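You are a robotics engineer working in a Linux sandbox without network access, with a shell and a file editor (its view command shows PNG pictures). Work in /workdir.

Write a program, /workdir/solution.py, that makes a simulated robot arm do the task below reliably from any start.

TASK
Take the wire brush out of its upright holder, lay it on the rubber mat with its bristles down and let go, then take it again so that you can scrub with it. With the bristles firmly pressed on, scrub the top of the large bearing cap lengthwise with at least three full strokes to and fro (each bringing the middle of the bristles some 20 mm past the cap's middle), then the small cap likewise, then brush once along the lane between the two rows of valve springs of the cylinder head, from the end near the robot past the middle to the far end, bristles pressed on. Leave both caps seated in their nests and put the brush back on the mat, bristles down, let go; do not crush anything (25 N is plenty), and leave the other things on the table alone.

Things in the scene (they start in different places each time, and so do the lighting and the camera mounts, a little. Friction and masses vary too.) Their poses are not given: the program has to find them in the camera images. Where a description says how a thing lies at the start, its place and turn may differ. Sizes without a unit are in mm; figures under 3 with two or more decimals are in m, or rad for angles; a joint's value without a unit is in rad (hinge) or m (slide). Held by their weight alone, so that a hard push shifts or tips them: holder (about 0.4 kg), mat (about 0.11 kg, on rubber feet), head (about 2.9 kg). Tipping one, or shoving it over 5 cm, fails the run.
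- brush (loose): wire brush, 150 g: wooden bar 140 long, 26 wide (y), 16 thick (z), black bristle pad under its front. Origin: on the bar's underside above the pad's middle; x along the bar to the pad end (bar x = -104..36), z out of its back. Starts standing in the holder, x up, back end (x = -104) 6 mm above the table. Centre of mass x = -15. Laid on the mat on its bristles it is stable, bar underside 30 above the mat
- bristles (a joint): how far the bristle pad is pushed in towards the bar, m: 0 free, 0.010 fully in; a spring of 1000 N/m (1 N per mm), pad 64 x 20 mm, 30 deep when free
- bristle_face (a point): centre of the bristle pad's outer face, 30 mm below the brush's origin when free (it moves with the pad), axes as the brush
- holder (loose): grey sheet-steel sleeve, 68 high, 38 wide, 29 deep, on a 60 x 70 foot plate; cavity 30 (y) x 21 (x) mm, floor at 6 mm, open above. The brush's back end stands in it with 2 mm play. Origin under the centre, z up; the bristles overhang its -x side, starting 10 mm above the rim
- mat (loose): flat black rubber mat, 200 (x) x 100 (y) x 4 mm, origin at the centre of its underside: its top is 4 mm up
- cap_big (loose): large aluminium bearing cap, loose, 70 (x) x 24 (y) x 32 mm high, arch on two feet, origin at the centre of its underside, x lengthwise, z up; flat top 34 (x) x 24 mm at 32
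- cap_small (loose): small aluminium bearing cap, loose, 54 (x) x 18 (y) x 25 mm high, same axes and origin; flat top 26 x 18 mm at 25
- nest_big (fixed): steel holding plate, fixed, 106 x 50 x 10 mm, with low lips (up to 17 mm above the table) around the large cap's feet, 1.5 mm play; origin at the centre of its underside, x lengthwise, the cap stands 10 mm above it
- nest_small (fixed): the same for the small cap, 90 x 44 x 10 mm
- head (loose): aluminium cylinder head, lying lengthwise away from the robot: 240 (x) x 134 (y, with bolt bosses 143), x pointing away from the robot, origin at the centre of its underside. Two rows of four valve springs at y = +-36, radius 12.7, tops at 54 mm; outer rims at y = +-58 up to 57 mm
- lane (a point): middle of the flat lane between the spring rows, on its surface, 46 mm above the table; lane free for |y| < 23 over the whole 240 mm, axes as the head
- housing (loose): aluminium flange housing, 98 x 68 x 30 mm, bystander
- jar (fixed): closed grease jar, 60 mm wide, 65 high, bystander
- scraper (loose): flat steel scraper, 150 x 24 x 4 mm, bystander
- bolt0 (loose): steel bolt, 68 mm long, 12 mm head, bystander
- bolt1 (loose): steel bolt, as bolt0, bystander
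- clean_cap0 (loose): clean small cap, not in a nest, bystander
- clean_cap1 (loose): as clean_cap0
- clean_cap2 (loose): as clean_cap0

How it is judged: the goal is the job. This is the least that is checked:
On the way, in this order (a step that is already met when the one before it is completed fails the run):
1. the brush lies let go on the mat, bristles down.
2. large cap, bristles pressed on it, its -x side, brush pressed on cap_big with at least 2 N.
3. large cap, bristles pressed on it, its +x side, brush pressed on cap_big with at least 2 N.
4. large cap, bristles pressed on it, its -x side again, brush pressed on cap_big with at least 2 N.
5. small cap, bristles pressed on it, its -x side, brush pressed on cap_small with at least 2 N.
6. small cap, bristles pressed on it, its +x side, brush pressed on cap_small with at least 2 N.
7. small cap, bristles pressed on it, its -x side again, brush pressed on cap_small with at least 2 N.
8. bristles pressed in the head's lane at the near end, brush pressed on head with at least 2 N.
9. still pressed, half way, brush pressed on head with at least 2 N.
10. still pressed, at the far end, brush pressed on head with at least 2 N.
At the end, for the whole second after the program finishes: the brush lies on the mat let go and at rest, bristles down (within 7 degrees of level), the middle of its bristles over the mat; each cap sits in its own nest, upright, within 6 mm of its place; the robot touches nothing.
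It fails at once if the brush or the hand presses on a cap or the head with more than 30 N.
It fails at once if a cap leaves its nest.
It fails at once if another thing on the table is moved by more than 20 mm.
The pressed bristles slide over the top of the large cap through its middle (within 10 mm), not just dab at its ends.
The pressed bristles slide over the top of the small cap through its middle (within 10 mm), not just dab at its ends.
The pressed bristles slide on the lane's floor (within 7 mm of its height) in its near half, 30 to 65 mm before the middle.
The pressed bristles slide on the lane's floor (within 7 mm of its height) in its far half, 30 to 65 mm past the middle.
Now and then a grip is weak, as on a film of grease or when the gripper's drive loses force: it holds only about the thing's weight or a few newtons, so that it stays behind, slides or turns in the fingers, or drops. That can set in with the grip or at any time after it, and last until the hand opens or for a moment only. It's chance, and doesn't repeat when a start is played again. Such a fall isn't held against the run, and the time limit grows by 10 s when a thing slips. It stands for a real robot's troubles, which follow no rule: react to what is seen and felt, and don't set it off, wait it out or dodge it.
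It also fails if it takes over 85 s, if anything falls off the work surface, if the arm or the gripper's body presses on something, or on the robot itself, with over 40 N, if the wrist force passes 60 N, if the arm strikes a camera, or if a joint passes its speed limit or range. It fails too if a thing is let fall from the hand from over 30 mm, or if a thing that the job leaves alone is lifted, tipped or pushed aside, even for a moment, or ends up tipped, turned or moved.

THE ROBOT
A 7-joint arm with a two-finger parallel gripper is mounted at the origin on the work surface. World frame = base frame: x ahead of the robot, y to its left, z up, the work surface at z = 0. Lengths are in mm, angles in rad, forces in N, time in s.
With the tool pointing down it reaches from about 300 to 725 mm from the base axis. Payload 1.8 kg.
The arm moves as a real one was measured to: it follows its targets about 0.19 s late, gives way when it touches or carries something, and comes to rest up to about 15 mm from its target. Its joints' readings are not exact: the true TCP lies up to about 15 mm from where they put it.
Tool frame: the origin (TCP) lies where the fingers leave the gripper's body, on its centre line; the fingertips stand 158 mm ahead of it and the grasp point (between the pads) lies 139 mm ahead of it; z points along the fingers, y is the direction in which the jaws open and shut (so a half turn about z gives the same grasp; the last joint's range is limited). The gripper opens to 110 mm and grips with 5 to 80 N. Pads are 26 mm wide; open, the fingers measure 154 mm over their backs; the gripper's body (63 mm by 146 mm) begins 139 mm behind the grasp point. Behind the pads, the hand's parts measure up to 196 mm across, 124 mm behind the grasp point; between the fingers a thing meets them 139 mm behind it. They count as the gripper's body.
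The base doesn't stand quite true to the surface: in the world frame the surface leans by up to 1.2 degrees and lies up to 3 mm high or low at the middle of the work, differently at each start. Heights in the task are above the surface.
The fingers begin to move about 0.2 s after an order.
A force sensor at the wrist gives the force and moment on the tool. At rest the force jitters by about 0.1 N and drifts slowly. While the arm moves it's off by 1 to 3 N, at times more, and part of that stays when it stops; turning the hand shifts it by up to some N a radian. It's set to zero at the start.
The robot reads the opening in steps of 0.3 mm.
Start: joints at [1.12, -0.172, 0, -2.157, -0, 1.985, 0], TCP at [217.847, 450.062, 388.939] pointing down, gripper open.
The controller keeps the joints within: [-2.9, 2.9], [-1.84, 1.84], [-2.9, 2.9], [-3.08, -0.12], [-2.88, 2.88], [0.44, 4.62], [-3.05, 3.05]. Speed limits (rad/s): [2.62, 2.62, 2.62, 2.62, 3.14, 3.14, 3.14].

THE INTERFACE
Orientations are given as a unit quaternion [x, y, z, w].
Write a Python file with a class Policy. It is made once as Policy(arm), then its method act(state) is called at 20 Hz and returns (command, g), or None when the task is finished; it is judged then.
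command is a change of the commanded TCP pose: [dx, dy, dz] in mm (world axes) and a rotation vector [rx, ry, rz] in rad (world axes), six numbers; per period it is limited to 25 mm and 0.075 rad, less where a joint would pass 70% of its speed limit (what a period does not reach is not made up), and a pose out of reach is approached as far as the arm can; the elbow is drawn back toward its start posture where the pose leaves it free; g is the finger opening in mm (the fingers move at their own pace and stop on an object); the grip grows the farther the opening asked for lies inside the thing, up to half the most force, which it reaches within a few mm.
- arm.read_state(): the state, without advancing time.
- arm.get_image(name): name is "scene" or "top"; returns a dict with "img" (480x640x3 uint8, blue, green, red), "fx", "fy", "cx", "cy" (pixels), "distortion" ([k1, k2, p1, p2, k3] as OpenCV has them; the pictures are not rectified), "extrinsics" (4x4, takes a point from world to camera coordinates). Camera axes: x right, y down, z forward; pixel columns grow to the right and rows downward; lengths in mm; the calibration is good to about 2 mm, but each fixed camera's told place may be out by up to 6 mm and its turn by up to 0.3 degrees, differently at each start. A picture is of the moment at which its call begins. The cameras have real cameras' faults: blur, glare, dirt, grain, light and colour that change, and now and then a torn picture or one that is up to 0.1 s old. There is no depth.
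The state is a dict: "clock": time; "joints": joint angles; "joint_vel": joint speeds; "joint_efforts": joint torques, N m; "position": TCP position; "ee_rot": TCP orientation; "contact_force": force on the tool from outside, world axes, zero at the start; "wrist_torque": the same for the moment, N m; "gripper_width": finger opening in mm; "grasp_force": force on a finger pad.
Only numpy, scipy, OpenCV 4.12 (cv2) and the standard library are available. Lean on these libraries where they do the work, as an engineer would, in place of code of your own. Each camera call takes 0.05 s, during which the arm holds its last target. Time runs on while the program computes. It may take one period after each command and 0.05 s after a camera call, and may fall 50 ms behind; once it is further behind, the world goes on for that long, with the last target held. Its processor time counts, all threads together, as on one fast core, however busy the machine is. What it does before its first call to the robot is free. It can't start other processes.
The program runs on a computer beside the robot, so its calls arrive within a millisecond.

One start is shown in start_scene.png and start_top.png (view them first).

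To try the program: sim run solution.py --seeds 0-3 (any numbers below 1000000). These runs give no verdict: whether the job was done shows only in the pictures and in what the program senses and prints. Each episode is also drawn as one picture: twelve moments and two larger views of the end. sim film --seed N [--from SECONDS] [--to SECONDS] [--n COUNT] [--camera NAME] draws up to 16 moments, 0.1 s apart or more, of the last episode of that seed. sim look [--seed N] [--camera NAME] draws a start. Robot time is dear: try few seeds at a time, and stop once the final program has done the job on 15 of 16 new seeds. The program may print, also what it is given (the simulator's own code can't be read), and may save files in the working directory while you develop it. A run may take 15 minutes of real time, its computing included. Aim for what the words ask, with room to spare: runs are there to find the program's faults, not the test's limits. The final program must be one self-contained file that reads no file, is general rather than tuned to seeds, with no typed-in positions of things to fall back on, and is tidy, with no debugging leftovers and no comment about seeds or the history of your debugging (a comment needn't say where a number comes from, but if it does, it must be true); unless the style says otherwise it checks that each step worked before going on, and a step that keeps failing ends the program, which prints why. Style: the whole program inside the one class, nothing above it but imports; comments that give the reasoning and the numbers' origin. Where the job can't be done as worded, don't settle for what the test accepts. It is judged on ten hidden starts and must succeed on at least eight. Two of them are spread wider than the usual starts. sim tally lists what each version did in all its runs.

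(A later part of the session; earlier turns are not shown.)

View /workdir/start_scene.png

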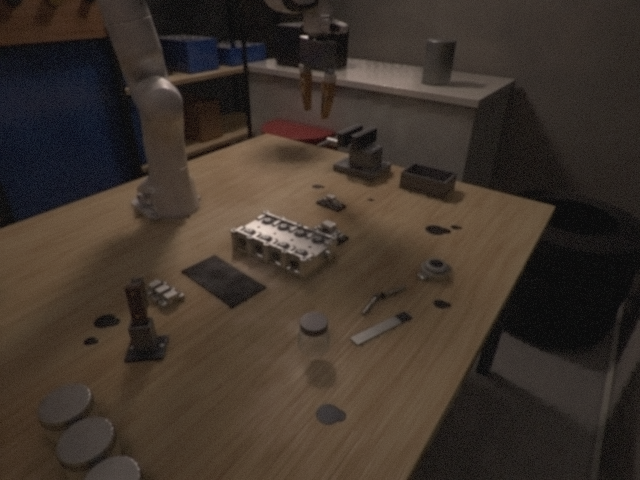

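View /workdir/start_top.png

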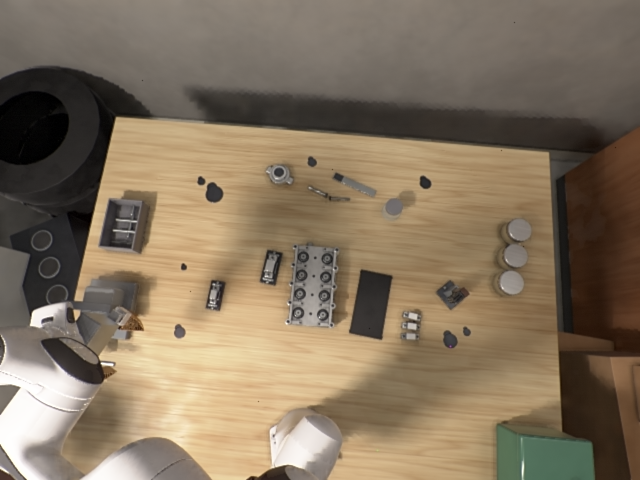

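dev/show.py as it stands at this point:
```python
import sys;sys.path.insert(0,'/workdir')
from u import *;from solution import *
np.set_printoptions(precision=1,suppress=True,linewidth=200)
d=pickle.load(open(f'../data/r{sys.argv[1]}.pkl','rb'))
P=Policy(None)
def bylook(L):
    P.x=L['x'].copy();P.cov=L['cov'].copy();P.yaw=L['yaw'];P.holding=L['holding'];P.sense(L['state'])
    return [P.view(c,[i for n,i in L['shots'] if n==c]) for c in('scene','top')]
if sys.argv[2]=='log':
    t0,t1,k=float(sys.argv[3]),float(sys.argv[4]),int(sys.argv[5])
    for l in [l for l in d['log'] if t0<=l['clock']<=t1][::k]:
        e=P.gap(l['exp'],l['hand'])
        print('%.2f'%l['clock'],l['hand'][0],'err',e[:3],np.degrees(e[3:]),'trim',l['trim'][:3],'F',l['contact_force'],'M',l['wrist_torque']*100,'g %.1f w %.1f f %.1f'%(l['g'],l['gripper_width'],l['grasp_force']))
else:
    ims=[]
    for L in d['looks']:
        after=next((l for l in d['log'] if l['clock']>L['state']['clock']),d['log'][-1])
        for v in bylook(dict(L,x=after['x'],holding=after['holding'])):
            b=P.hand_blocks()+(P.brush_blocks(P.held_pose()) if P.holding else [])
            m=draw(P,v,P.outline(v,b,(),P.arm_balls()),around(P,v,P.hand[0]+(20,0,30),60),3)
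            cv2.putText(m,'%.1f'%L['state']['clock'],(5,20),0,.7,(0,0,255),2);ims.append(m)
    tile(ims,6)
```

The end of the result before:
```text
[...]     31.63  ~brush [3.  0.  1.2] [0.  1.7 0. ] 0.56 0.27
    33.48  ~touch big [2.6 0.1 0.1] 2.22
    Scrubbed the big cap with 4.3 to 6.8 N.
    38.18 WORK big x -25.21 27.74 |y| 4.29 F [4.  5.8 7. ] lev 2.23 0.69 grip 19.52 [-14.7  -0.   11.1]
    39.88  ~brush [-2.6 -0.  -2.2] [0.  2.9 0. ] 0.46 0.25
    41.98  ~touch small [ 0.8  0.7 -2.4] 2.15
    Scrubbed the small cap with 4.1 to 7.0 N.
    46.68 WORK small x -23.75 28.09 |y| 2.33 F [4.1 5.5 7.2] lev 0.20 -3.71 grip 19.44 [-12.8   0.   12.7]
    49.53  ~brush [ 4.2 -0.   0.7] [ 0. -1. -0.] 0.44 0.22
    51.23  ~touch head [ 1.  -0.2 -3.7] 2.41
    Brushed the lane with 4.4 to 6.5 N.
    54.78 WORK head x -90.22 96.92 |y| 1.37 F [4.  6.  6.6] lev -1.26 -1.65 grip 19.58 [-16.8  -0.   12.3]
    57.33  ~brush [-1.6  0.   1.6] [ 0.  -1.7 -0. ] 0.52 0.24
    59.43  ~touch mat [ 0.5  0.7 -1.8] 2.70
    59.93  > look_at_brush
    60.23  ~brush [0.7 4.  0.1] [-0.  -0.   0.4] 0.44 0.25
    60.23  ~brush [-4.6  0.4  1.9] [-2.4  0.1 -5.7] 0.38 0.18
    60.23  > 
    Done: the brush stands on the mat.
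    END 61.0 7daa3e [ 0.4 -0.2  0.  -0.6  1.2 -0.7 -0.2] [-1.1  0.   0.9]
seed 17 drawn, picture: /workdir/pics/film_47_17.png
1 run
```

```bash
cd /workdir/dev; python3 show.py 17 log 7.7 9.2 1 | cut -c1-190; python3 - <<'E'
import pickle,numpy as np
for n in [12,13,17]:
    L=pickle.load(open(f'../data/r{n}.pkl','rb'))['log'];seg=[];out=[]
    for l in L:
        if l['g']<=24 and l['grasp_force']>0: seg.append(l['grasp_force'])
        elif seg: out.append('%.0f/%.0f/%.0f'%(min(seg[2:] or seg),np.median(seg),max(seg)));seg=[]
    print(n,out)
E
```

```text
7.70 [ 578.2 -331.2  120.1] err [ 0.5  0.2 -0.6] [0.1 0.  0.1] trim [-2.2  1.7  3.3] F [ 0.5 -0.3 -0.2] M [ -2.  -37.1   2. ] g 76.0 w 75.9 f 0.0
7.75 [ 578.2 -331.2  120.1] err [ 0.5  0.1 -0.6] [0.1 0.  0.1] trim [-2.3  1.7  3.3] F [ 0.5 -0.4  0.2] M [ -2.  -36.9   2.1] g 76.0 w 75.9 f 0.0
7.80 [ 578.1 -331.3  120.2] err [ 0.5  0.  -0.5] [0.1 0.  0.1] trim [-2.3  1.7  3.4] F [ 0.6 -0.4  0.1] M [ -1.7 -37.2   2. ] g 24.0 w 75.9 f 0.0
7.85 [ 578.1 -331.4  120.3] err [ 0.4 -0.  -0.4] [0.1 0.  0.1] trim [-2.3  1.7  3.4] F [ 0.7 -0.3 -0.1] M [ -2.3 -36.3   2.2] g 24.0 w 75.9 f 0.0
7.90 [ 578.1 -331.4  120.4] err [ 0.4 -0.1 -0.3] [0.1 0.  0.1] trim [-2.4  1.7  3.4] F [ 0.7 -0.4 -0. ] M [ -2.4 -36.7   2. ] g 24.0 w 75.9 f 0.0
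7.95 [ 578.1 -331.4  120.5] err [ 0.5 -0.1 -0.2] [0.  0.  0.1] trim [-2.4  1.7  3.4] F [ 0.8 -0.1 -0. ] M [ -2.9 -36.9   2.3] g 24.0 w 75.9 f 0.0
8.00 [ 578.2 -331.5  120.6] err [ 0.5 -0.1 -0.1] [0.  0.  0.1] trim [-2.4  1.7  3.4] F [ 0.5 -0.4 -0. ] M [ -2.4 -37.2   1.7] g 24.0 w 75.9 f 0.0
8.05 [ 578.2 -331.5  120.7] err [ 0.5 -0.1 -0. ] [ 0.  -0.   0.1] trim [-2.5  1.7  3.4] F [ 0.7 -0.3  0.3] M [ -2.8 -36.7   2.1] g 24.0 w 66.9 f 0.0
8.10 [ 578.2 -331.5  120.7] err [ 0.5 -0.1  0. ] [ 0.  -0.   0.1] trim [-2.5  1.7  3.4] F [ 0.7 -0.4  0.2] M [ -2.6 -36.4   2.4] g 24.0 w 50.0 f 0.0
8.15 [ 578.2 -331.5  120.7] err [ 0.5 -0.2  0. ] [ 0.  -0.   0.1] trim [-2.5  1.7  3.4] F [ 0.7 -0.3  0.3] M [ -2.4 -37.2   2. ] g 24.0 w 33.7 f 0.0
8.20 [ 578.2 -331.4  120.7] err [ 0.5 -0.   0. ] [ 0.1 -0.   0.1] trim [-2.6  1.7  3.4] F [ 0.5 -0.3  0.1] M [ -1.9 -35.9   1.5] g 24.0 w 27.5 f 0.0
8.25 [ 578.3 -331.2  120.7] err [ 0.6  0.1 -0. ] [ 0.1 -0.   0.1] trim [-2.6  1.7  3.4] F [ 0.5 -0.3 -0.1] M [ -3.5 -34.6   2.4] g 24.0 w 25.3 f 10.0
8.30 [ 578.3 -331.2  120.6] err [ 0.6  0.2 -0.1] [ 0.1 -0.   0.1] trim [-2.6  1.7  3.4] F [ 0.8 -0.3  0.5] M [  4.4 -34.2   1.4] g 24.0 w 24.8 f 17.9
8.35 [ 578.3 -331.2  120.6] err [ 0.6  0.2 -0.1] [ 0.1 -0.   0.1] trim [-2.7  1.7  3.4] F [ 0.6 -0.2  0.1] M [  0.6 -36.7   1.4] g 24.0 w 24.5 f 19.9
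8.40 [ 578.3 -331.2  120.6] err [ 0.6  0.2 -0.1] [ 0.1 -0.   0.1] trim [-2.7  1.7  3.4] F [ 0.8 -0.3  0.3] M [  1.8 -35.6   1.2] g 24.0 w 24.5 f 20.4
8.45 [ 578.3 -331.   120.6] err [ 0.6  0.3 -0.1] [ 0.1 -0.   0.1] trim [-2.8  1.7  3.4] F [ 0.2 -0.1  0.2] M [  8.8 -31.1   0.8] g 24.0 w 25.0 f 13.8
8.50 [ 578.3 -330.9  120.5] err [0.6 0.4 1.2] [ 0.1 -0.   0.1] trim [-2.8  1.7  3.4] F [0.6 0.  1.2] M [ 10.3 -31.8   1.5] g 24.0 w 25.3 f 10.1
8.55 [ 578.3 -330.8  119.8] err [0.7 0.5 2.3] [ 0.1 -0.   0.1] trim [-2.8  1.6  3.4] F [0.7 0.  1.3] M [ 15.  -31.    0.8] g 62.0 w 25.3 f 9.7
8.60 [ 578.6 -330.8  118.7] err [0.9 0.5 3.1] [ 0.1 -0.1  0.1] trim [-2.9  1.6  3.4] F [ 0.6 -0.3  0.9] M [ 18.9 -30.2  -0.8] g 62.0 w 25.3 f 9.7
8.65 [ 578.8 -330.8  117.8] err [1.1 0.6 2.5] [ 0.1 -0.1  0. ] trim [-3.   1.6  3.4] F [ 0.8 -0.   0.4] M [  6.9 -41.1   1. ] g 62.0 w 25.3 f 9.7
8.70 [ 578.7 -330.7  117.7] err [1.1 0.6 2.1] [ 0.1 -0.1  0.1] trim [-3.   1.5  3.4] F [ 1.  -0.  -0.9] M [  0.9 -48.7   1.6] g 62.0 w 25.3 f 9.7
8.75 [ 578.8 -330.7  117.8] err [1.1 0.7 1.6] [ 0.1 -0.1  0.1] trim [-3.1  1.5  3.4] F [ 0.4  0.1 -0.8] M [  4.6 -40.7   0.6] g 62.0 w 25.3 f 9.7
8.80 [ 578.6 -330.7  117.9] err [0.9 0.6 0.9] [ 0.1 -0.1  0.1] trim [-3.2  1.4  3.4] F [ 0.6 -0.1 -0.3] M [ -2.9 -38.3   2.1] g 62.0 w 34.3 f 0.0
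8.85 [ 578.3 -330.8  118.4] err [0.6 0.5 0.3] [ 0.1 -0.1  0.1] trim [-3.2  1.4  3.4] F [ 0.7 -0.1 -0.3] M [ -2.2 -36.9   2. ] g 62.0 w 50.0 f 0.0
8.90 [ 577.9 -330.8  119.3] err [0.3 0.5 0.2] [ 0.1 -0.1  0.2] trim [-3.2  1.4  3.4] F [ 0.2 -0.1  0.1] M [ -1.6 -36.    1.6] g 62.0 w 57.9 f 0.0
8.95 [ 577.7 -330.9  120.3] err [-0.   0.5  0.3] [ 0.1 -0.   0.2] trim [-3.2  1.3  3.4] F [ 0.2 -0.2  0.1] M [ -2.2 -35.8   2.2] g 62.0 w 60.7 f 0.0
9.00 [ 577.5 -330.9  121.2] err [-0.2  0.4  0.7] [ 0.1 -0.   0.1] trim [-3.2  1.3  3.4] F [ 0.6 -0.5  0. ] M [ -1.3 -33.9   2.2] g 62.0 w 61.5 f 0.0
9.05 [ 577.5 -331.   121.6] err [-0.2  0.3  1. ] [ 0.1 -0.   0.1] trim [-3.2  1.3  3.3] F [ 1.3 -0.6  0.2] M [ -4.8 -40.6   2.5] g 62.0 w 61.7 f 0.0
9.10 [ 577.5 -331.1  121.7] err [-0.2  0.3  1. ] [ 0.1 -0.   0.1] trim [-3.2  1.3  3.2] F [ 0.9 -0.7 -0.3] M [ -3.  -37.9   2.9] g 62.0 w 62.0 f 0.0
9.15 [ 577.4 -331.1  121.6] err [-0.3  0.2  0.9] [ 0.1 -0.   0. ] trim [-3.2  1.3  3.2] F [ 0.6 -0.4  0.2] M [ -1.3 -35.4   2.2] g 62.0 w 62.0 f 0.0
9.20 [ 577.4 -331.1  121.6] err [-0.3  0.2  0.9] [ 0. -0.  0.] trim [-3.1  1.2  3.1] F [ 0.6 -0.  -0.5] M [ -1.5 -33.5   2.5] g 62.0 w 62.0 f 0.0
12 ['20/20/21', '0/20/21', '21/22/22', '23/23/25']
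13 ['0/14/20', '18/20/20', '19/20/21']
17 ['10/14/20', '20/21/21', '1/20/20', '0/0/0', '19/20/20']
```

```bash
cd /workdir && md5sum solution.py && sim run solution.py --seeds 200-203 | tee dev/final.txt | grep -v -e printed -e drawn
```

```text
516bb41fe94f91975c13079fec2857eb  solution.py
seed 200: ran (51.11 s, 0.76 s of it while the program computed)
  peaks (forces smoothed over 0.04 s; joint_speed as a share of its limit): {'wrist_N': 8.78, 'joint_speed': 0.57}
    Scrubbed the big cap with 3.8 to 7.0 N.
    Scrubbed the small cap with 4.4 to 6.6 N.
    Brushed the lane with 4.8 to 6.8 N.
    Done: the brush stands on the mat.
seed 201: ran (51.82 s, 0.92 s of it while the program computed)
  peaks (forces smoothed over 0.04 s; joint_speed as a share of its limit): {'wrist_N': 7.76, 'joint_speed': 0.58}
    Scrubbed the big cap with 4.2 to 7.2 N.
    Scrubbed the small cap with 4.1 to 7.0 N.
    Brushed the lane with 4.5 to 6.5 N.
    Done: the brush stands on the mat.
seed 202: ran (52.24 s, 0.39 s of it while the program computed)
  peaks (forces smoothed over 0.04 s; joint_speed as a share of its limit): {'wrist_N': 8.92, 'joint_speed': 0.61}
    Scrubbed the big cap with 4.0 to 7.0 N.
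    Scrubbed the small cap with 4.3 to 7.1 N.
    Brushed the lane with 4.8 to 6.2 N.
    Done: the brush stands on the mat.
seed 203: ran (51.34 s, 0.39 s of it while the program computed)
  peaks (forces smoothed over 0.04 s; joint_speed as a share of its limit): {'wrist_N': 8.58, 'joint_speed': 0.57}
    Scrubbed the big cap with 4.5 to 7.1 N.
    Scrubbed the small cap with 4.4 to 6.7 N.
    Brushed the lane with 4.3 to 6.4 N.
    Done: the brush stands on the mat.
4 run
```

```bash
cd /workdir && sim run solution.py --seeds 204-207 | tee -a dev/final.txt | grep -v -e printed; sim film --seed 204 --from 21 --to 47 --n 16
```

```text
seed 204: ran (50.83 s, 0.43 s of it while the program computed)
  peaks (forces smoothed over 0.04 s; joint_speed as a share of its limit): {'wrist_N': 7.25, 'joint_speed': 0.52}
    Scrubbed the big cap with 3.5 to 6.5 N.
    Scrubbed the small cap with 4.3 to 6.9 N.
    Brushed the lane with 4.7 to 6.5 N.
    Done: the brush stands on the mat.
seed 205: ran (51.45 s, 0.5 s of it while the program computed)
  peaks (forces smoothed over 0.04 s; joint_speed as a share of its limit): {'wrist_N': 7.83, 'joint_speed': 0.57}
    Scrubbed the big cap with 4.5 to 6.7 N.
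    Scrubbed the small cap with 3.6 to 6.7 N.
    Brushed the lane with 4.4 to 6.5 N.
    Done: the brush stands on the mat.
seed 206: ran (82.12 s, 0.67 s of it while the program computed)
  peaks (forces smoothed over 0.04 s; joint_speed as a share of its limit): {'wrist_N': 7.87, 'joint_speed': 0.58}
    The grip is weak; trying again.
    Scrubbed the big cap with 3.7 to 7.7 N.
    Taking a new grip: the hand sinks past the brush
    Looking for the brush: it left the fingers
    Scrubbed the small cap with 4.5 to 7.5 N.
    Brushed the lane with 4.8 to 7.2 N.
    Done: the brush stands on the mat.
seed 207: ran (51.09 s, 0.44 s of it while the program computed)
  peaks (forces smoothed over 0.04 s; joint_speed as a share of its limit): {'wrist_N': 7.96, 'joint_speed': 0.51}
    Scrubbed the big cap with 4.4 to 7.0 N.
    Scrubbed the small cap with 4.2 to 6.6 N.
    Brushed the lane with 4.7 to 5.8 N.
    Done: the brush stands on the mat.
seed 204 drawn, picture: /workdir/pics/film_55_204.png
seed 205 drawn, picture: /workdir/pics/film_55_205.png
seed 206 drawn, picture: /workdir/pics/film_55_206.png
seed 207 drawn, picture: /workdir/pics/film_55_207.png
4 run
picture: /workdir/pics/part_1_204.png
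```

```bash
cd /workdir && sim film --seed 206 --from 36 --to 60 --n 16; sim tally | tail -3
```

View /workdir/pics/film_55_206.png

```text
picture: /workdir/pics/part_2_206.png
version 10, solution.py: 4 runs, on seeds 100-103; peak wrist force 8 N, highest fall 0 mm, largest shift of a thing to be left alone 0 mm
version 11, dev/dbg.py: 3 runs, on seeds 12-13,17; peak wrist force 9 N, highest fall 0 mm, largest shift of a thing to be left alone 2 mm
version 12, solution.py as it stands: 8 runs, on seeds 200-207; peak wrist force 9 N, highest fall 2 mm, largest shift of a thing to be left alone 0 mm
```

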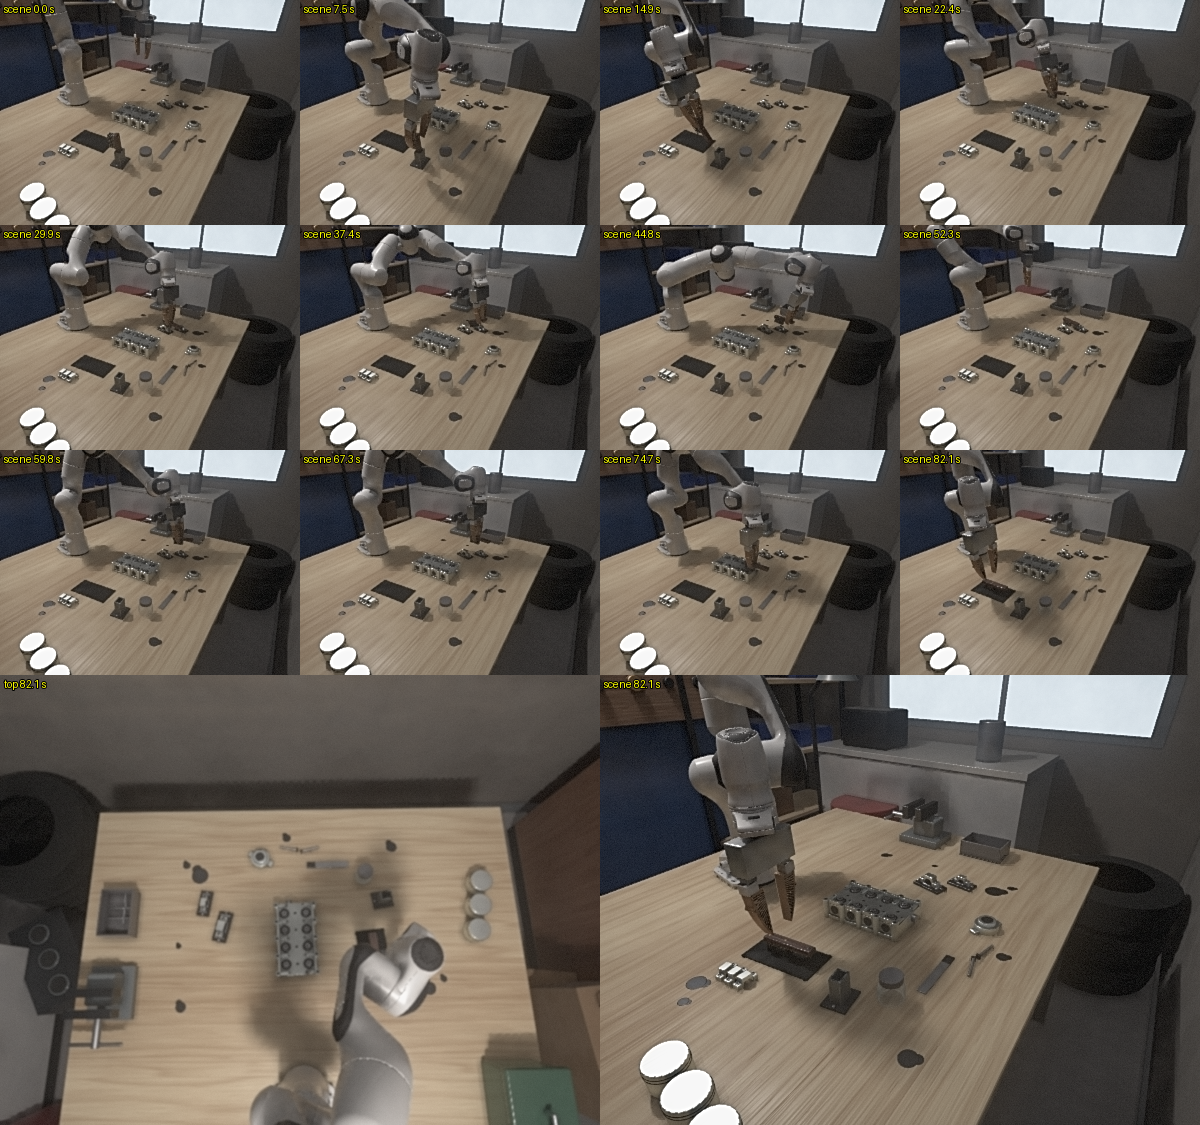

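View /workdir/pics/part_2_206.png

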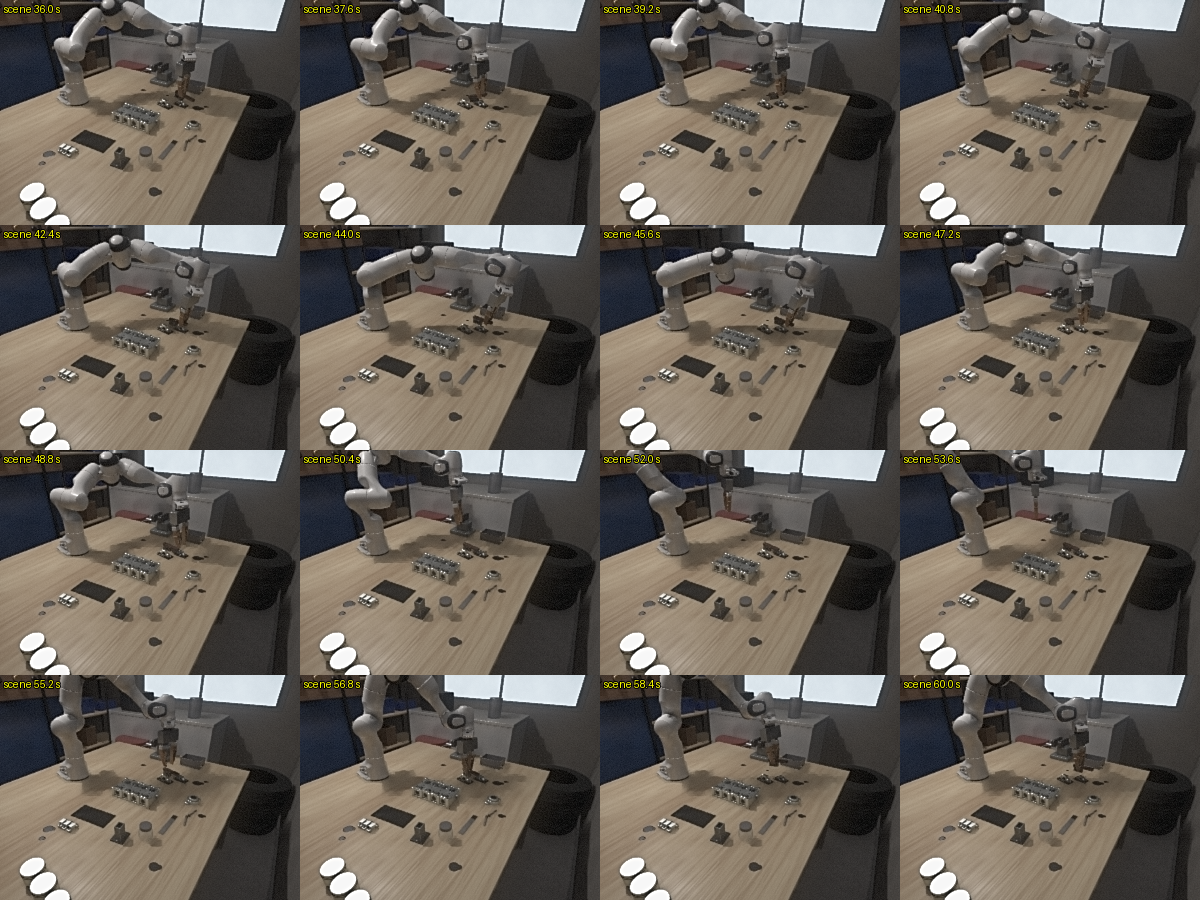

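```bash
cd /workdir && sim film --seed 206 --from 37.6 --to 49.6 --n 16 && python3 - <<'E'
import cv2,glob,os,numpy as np
f=max(glob.glob('pics/part_*206.png'),key=os.path.getmtime);m=cv2.imread(f);print(m.shape)
h,w=m.shape[0]//4,m.shape[1]//4
t=[cv2.resize(m[i*h+int(.3*h):i*h+int(.52*h),j*w+int(.5*w):j*w+int(.72*w)],None,fx=6,fy=6,interpolation=cv2.INTER_CUBIC) for i in range(4) for j in range(4)]
t=[np.clip(a*1.7,0,255).astype(np.uint8) for a in t]
cv2.imwrite('dev/a.png',np.vstack([np.hstack(t[i*4:i*4+4]) for i in range(4)]))
E
cd dev; python3 - <<'E'
import pickle,numpy as np
for n in [9,10,12,13,16,17]:
    L=pickle.load(open(f'../data/r{n}.pkl','rb'))['log']
    f=np.array([l['grasp_force'] for l in L if l['phase'].startswith('use_brush') and l['holding'] and l['clock']>32 and l['g']==23.5]);print(n,np.percentile(f,[0,1,50,100]).round(1))
E
```

View /workdir/dev/a.png

```text
picture: /workdir/pics/part_3_206.png
(900, 1200, 3)
Traceback (most recent call last):
  File "<stdin>", line 4, in <module>
IndexError: index -1 is out of bounds for axis 0 with size 0
```

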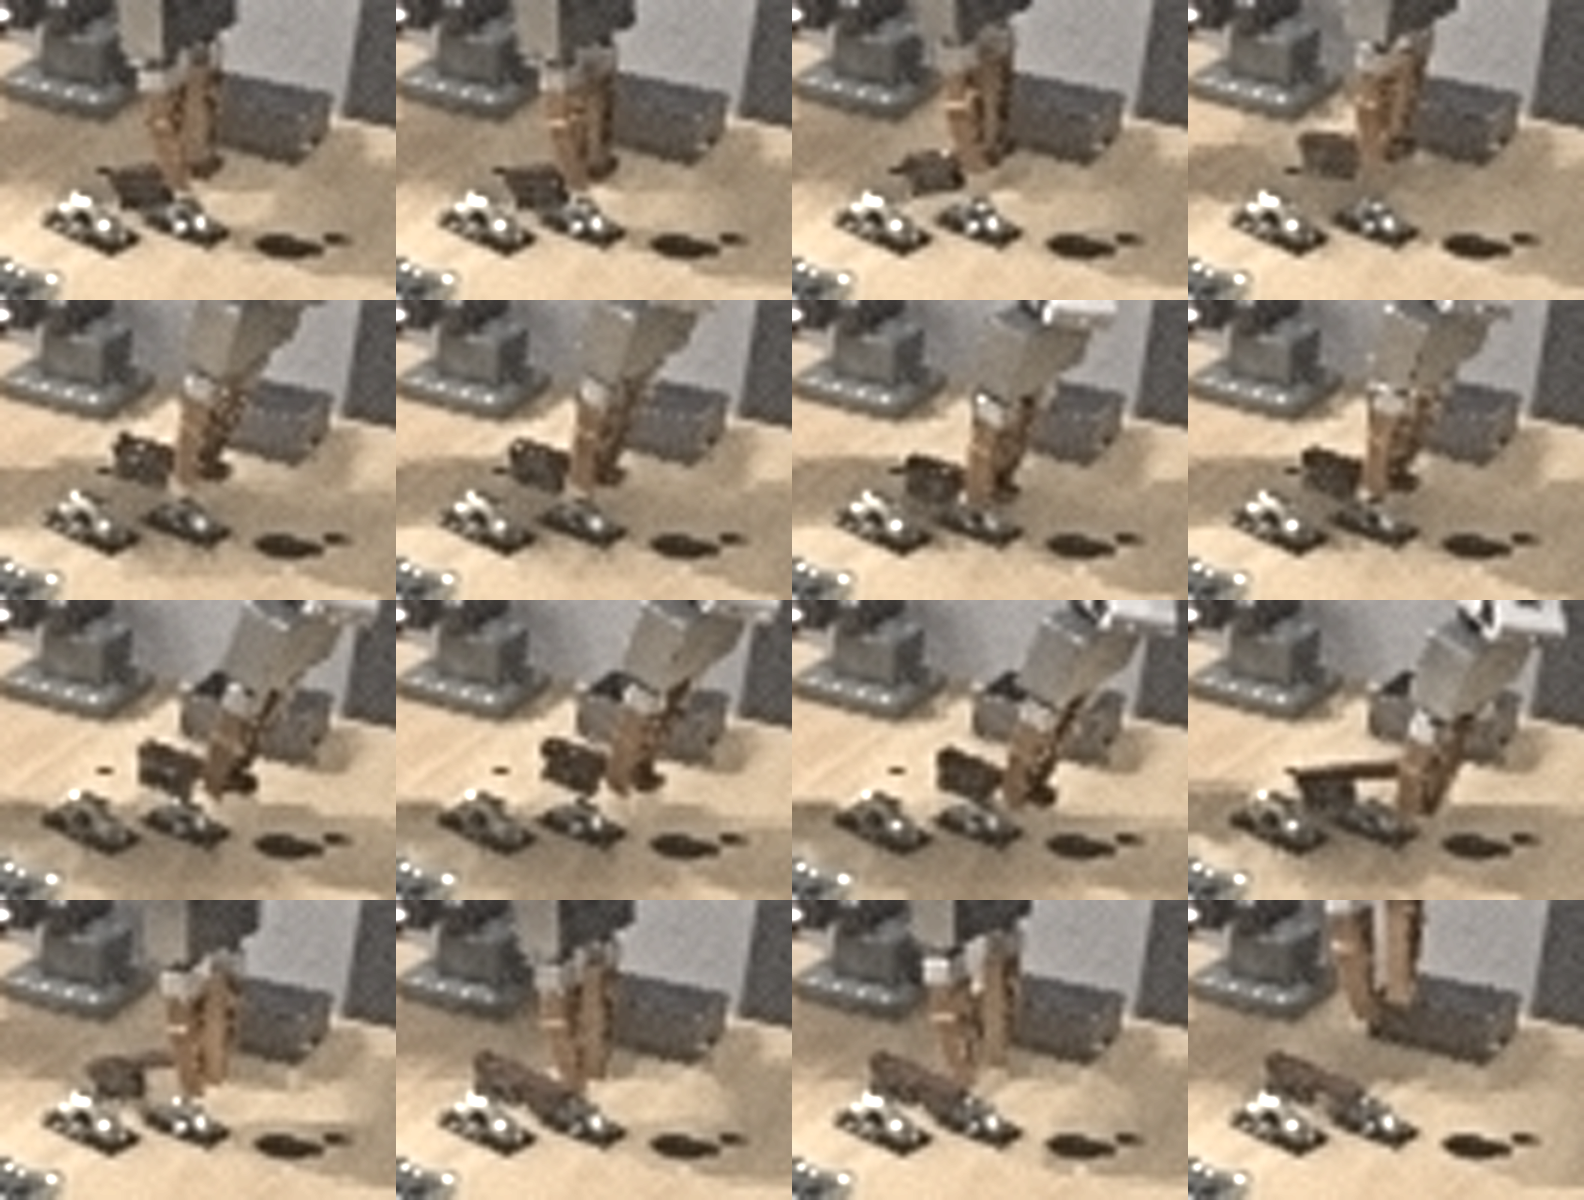

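```bash
cd /workdir && sim film --seed 206 --from 33.8 --to 37.55 --n 16 && python3 - <<'E'
import cv2,glob,os,numpy as np
f=max(glob.glob('pics/part_*206.png'),key=os.path.getmtime);m=cv2.imread(f);print(m.shape)
h,w=m.shape[0]//4,m.shape[1]//4
t=[cv2.resize(m[i*h+int(.3*h):i*h+int(.52*h),j*w+int(.5*w):j*w+int(.72*w)],None,fx=6,fy=6,interpolation=cv2.INTER_CUBIC) for i in range(4) for j in range(4)]
t=[np.clip(a*1.7,0,255).astype(np.uint8) for a in t]
cv2.imwrite('dev/a.png',np.vstack([np.hstack(t[i*4:i*4+4]) for i in range(4)]))
E
cd dev; python3 - <<'E'
import pickle,numpy as np
for n in [9,10,12,13,16,17]:
    L=pickle.load(open(f'../data/r{n}.pkl','rb'))['log']
    f=np.array([l['grasp_force'] for l in L if ('scrub' in l['phase'] or 'lane' in l['phase']) and l['holding'] and l['clock']>32]);print(n,np.percentile(f,[0,1,50,100]).round(1),np.abs(np.diff(f)).max())
E
```

View /workdir/dev/a.png

```text
picture: /workdir/pics/part_4_206.png
(900, 1200, 3)
9 [20.4 20.4 20.5 20.8] 0.11391844431273057
10 [20.4 20.4 20.5 20.8] 0.20414816078300646
12 [22.7 22.9 23.  24.4] 0.48977299428770493
13 [20.  20.  20.3 20.6] 0.3372848888786706
16 [22.6 22.6 22.8 23.1] 0.5410914878570345
17 [19.4 19.4 19.6 19.9] 0.14369670953215063
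```

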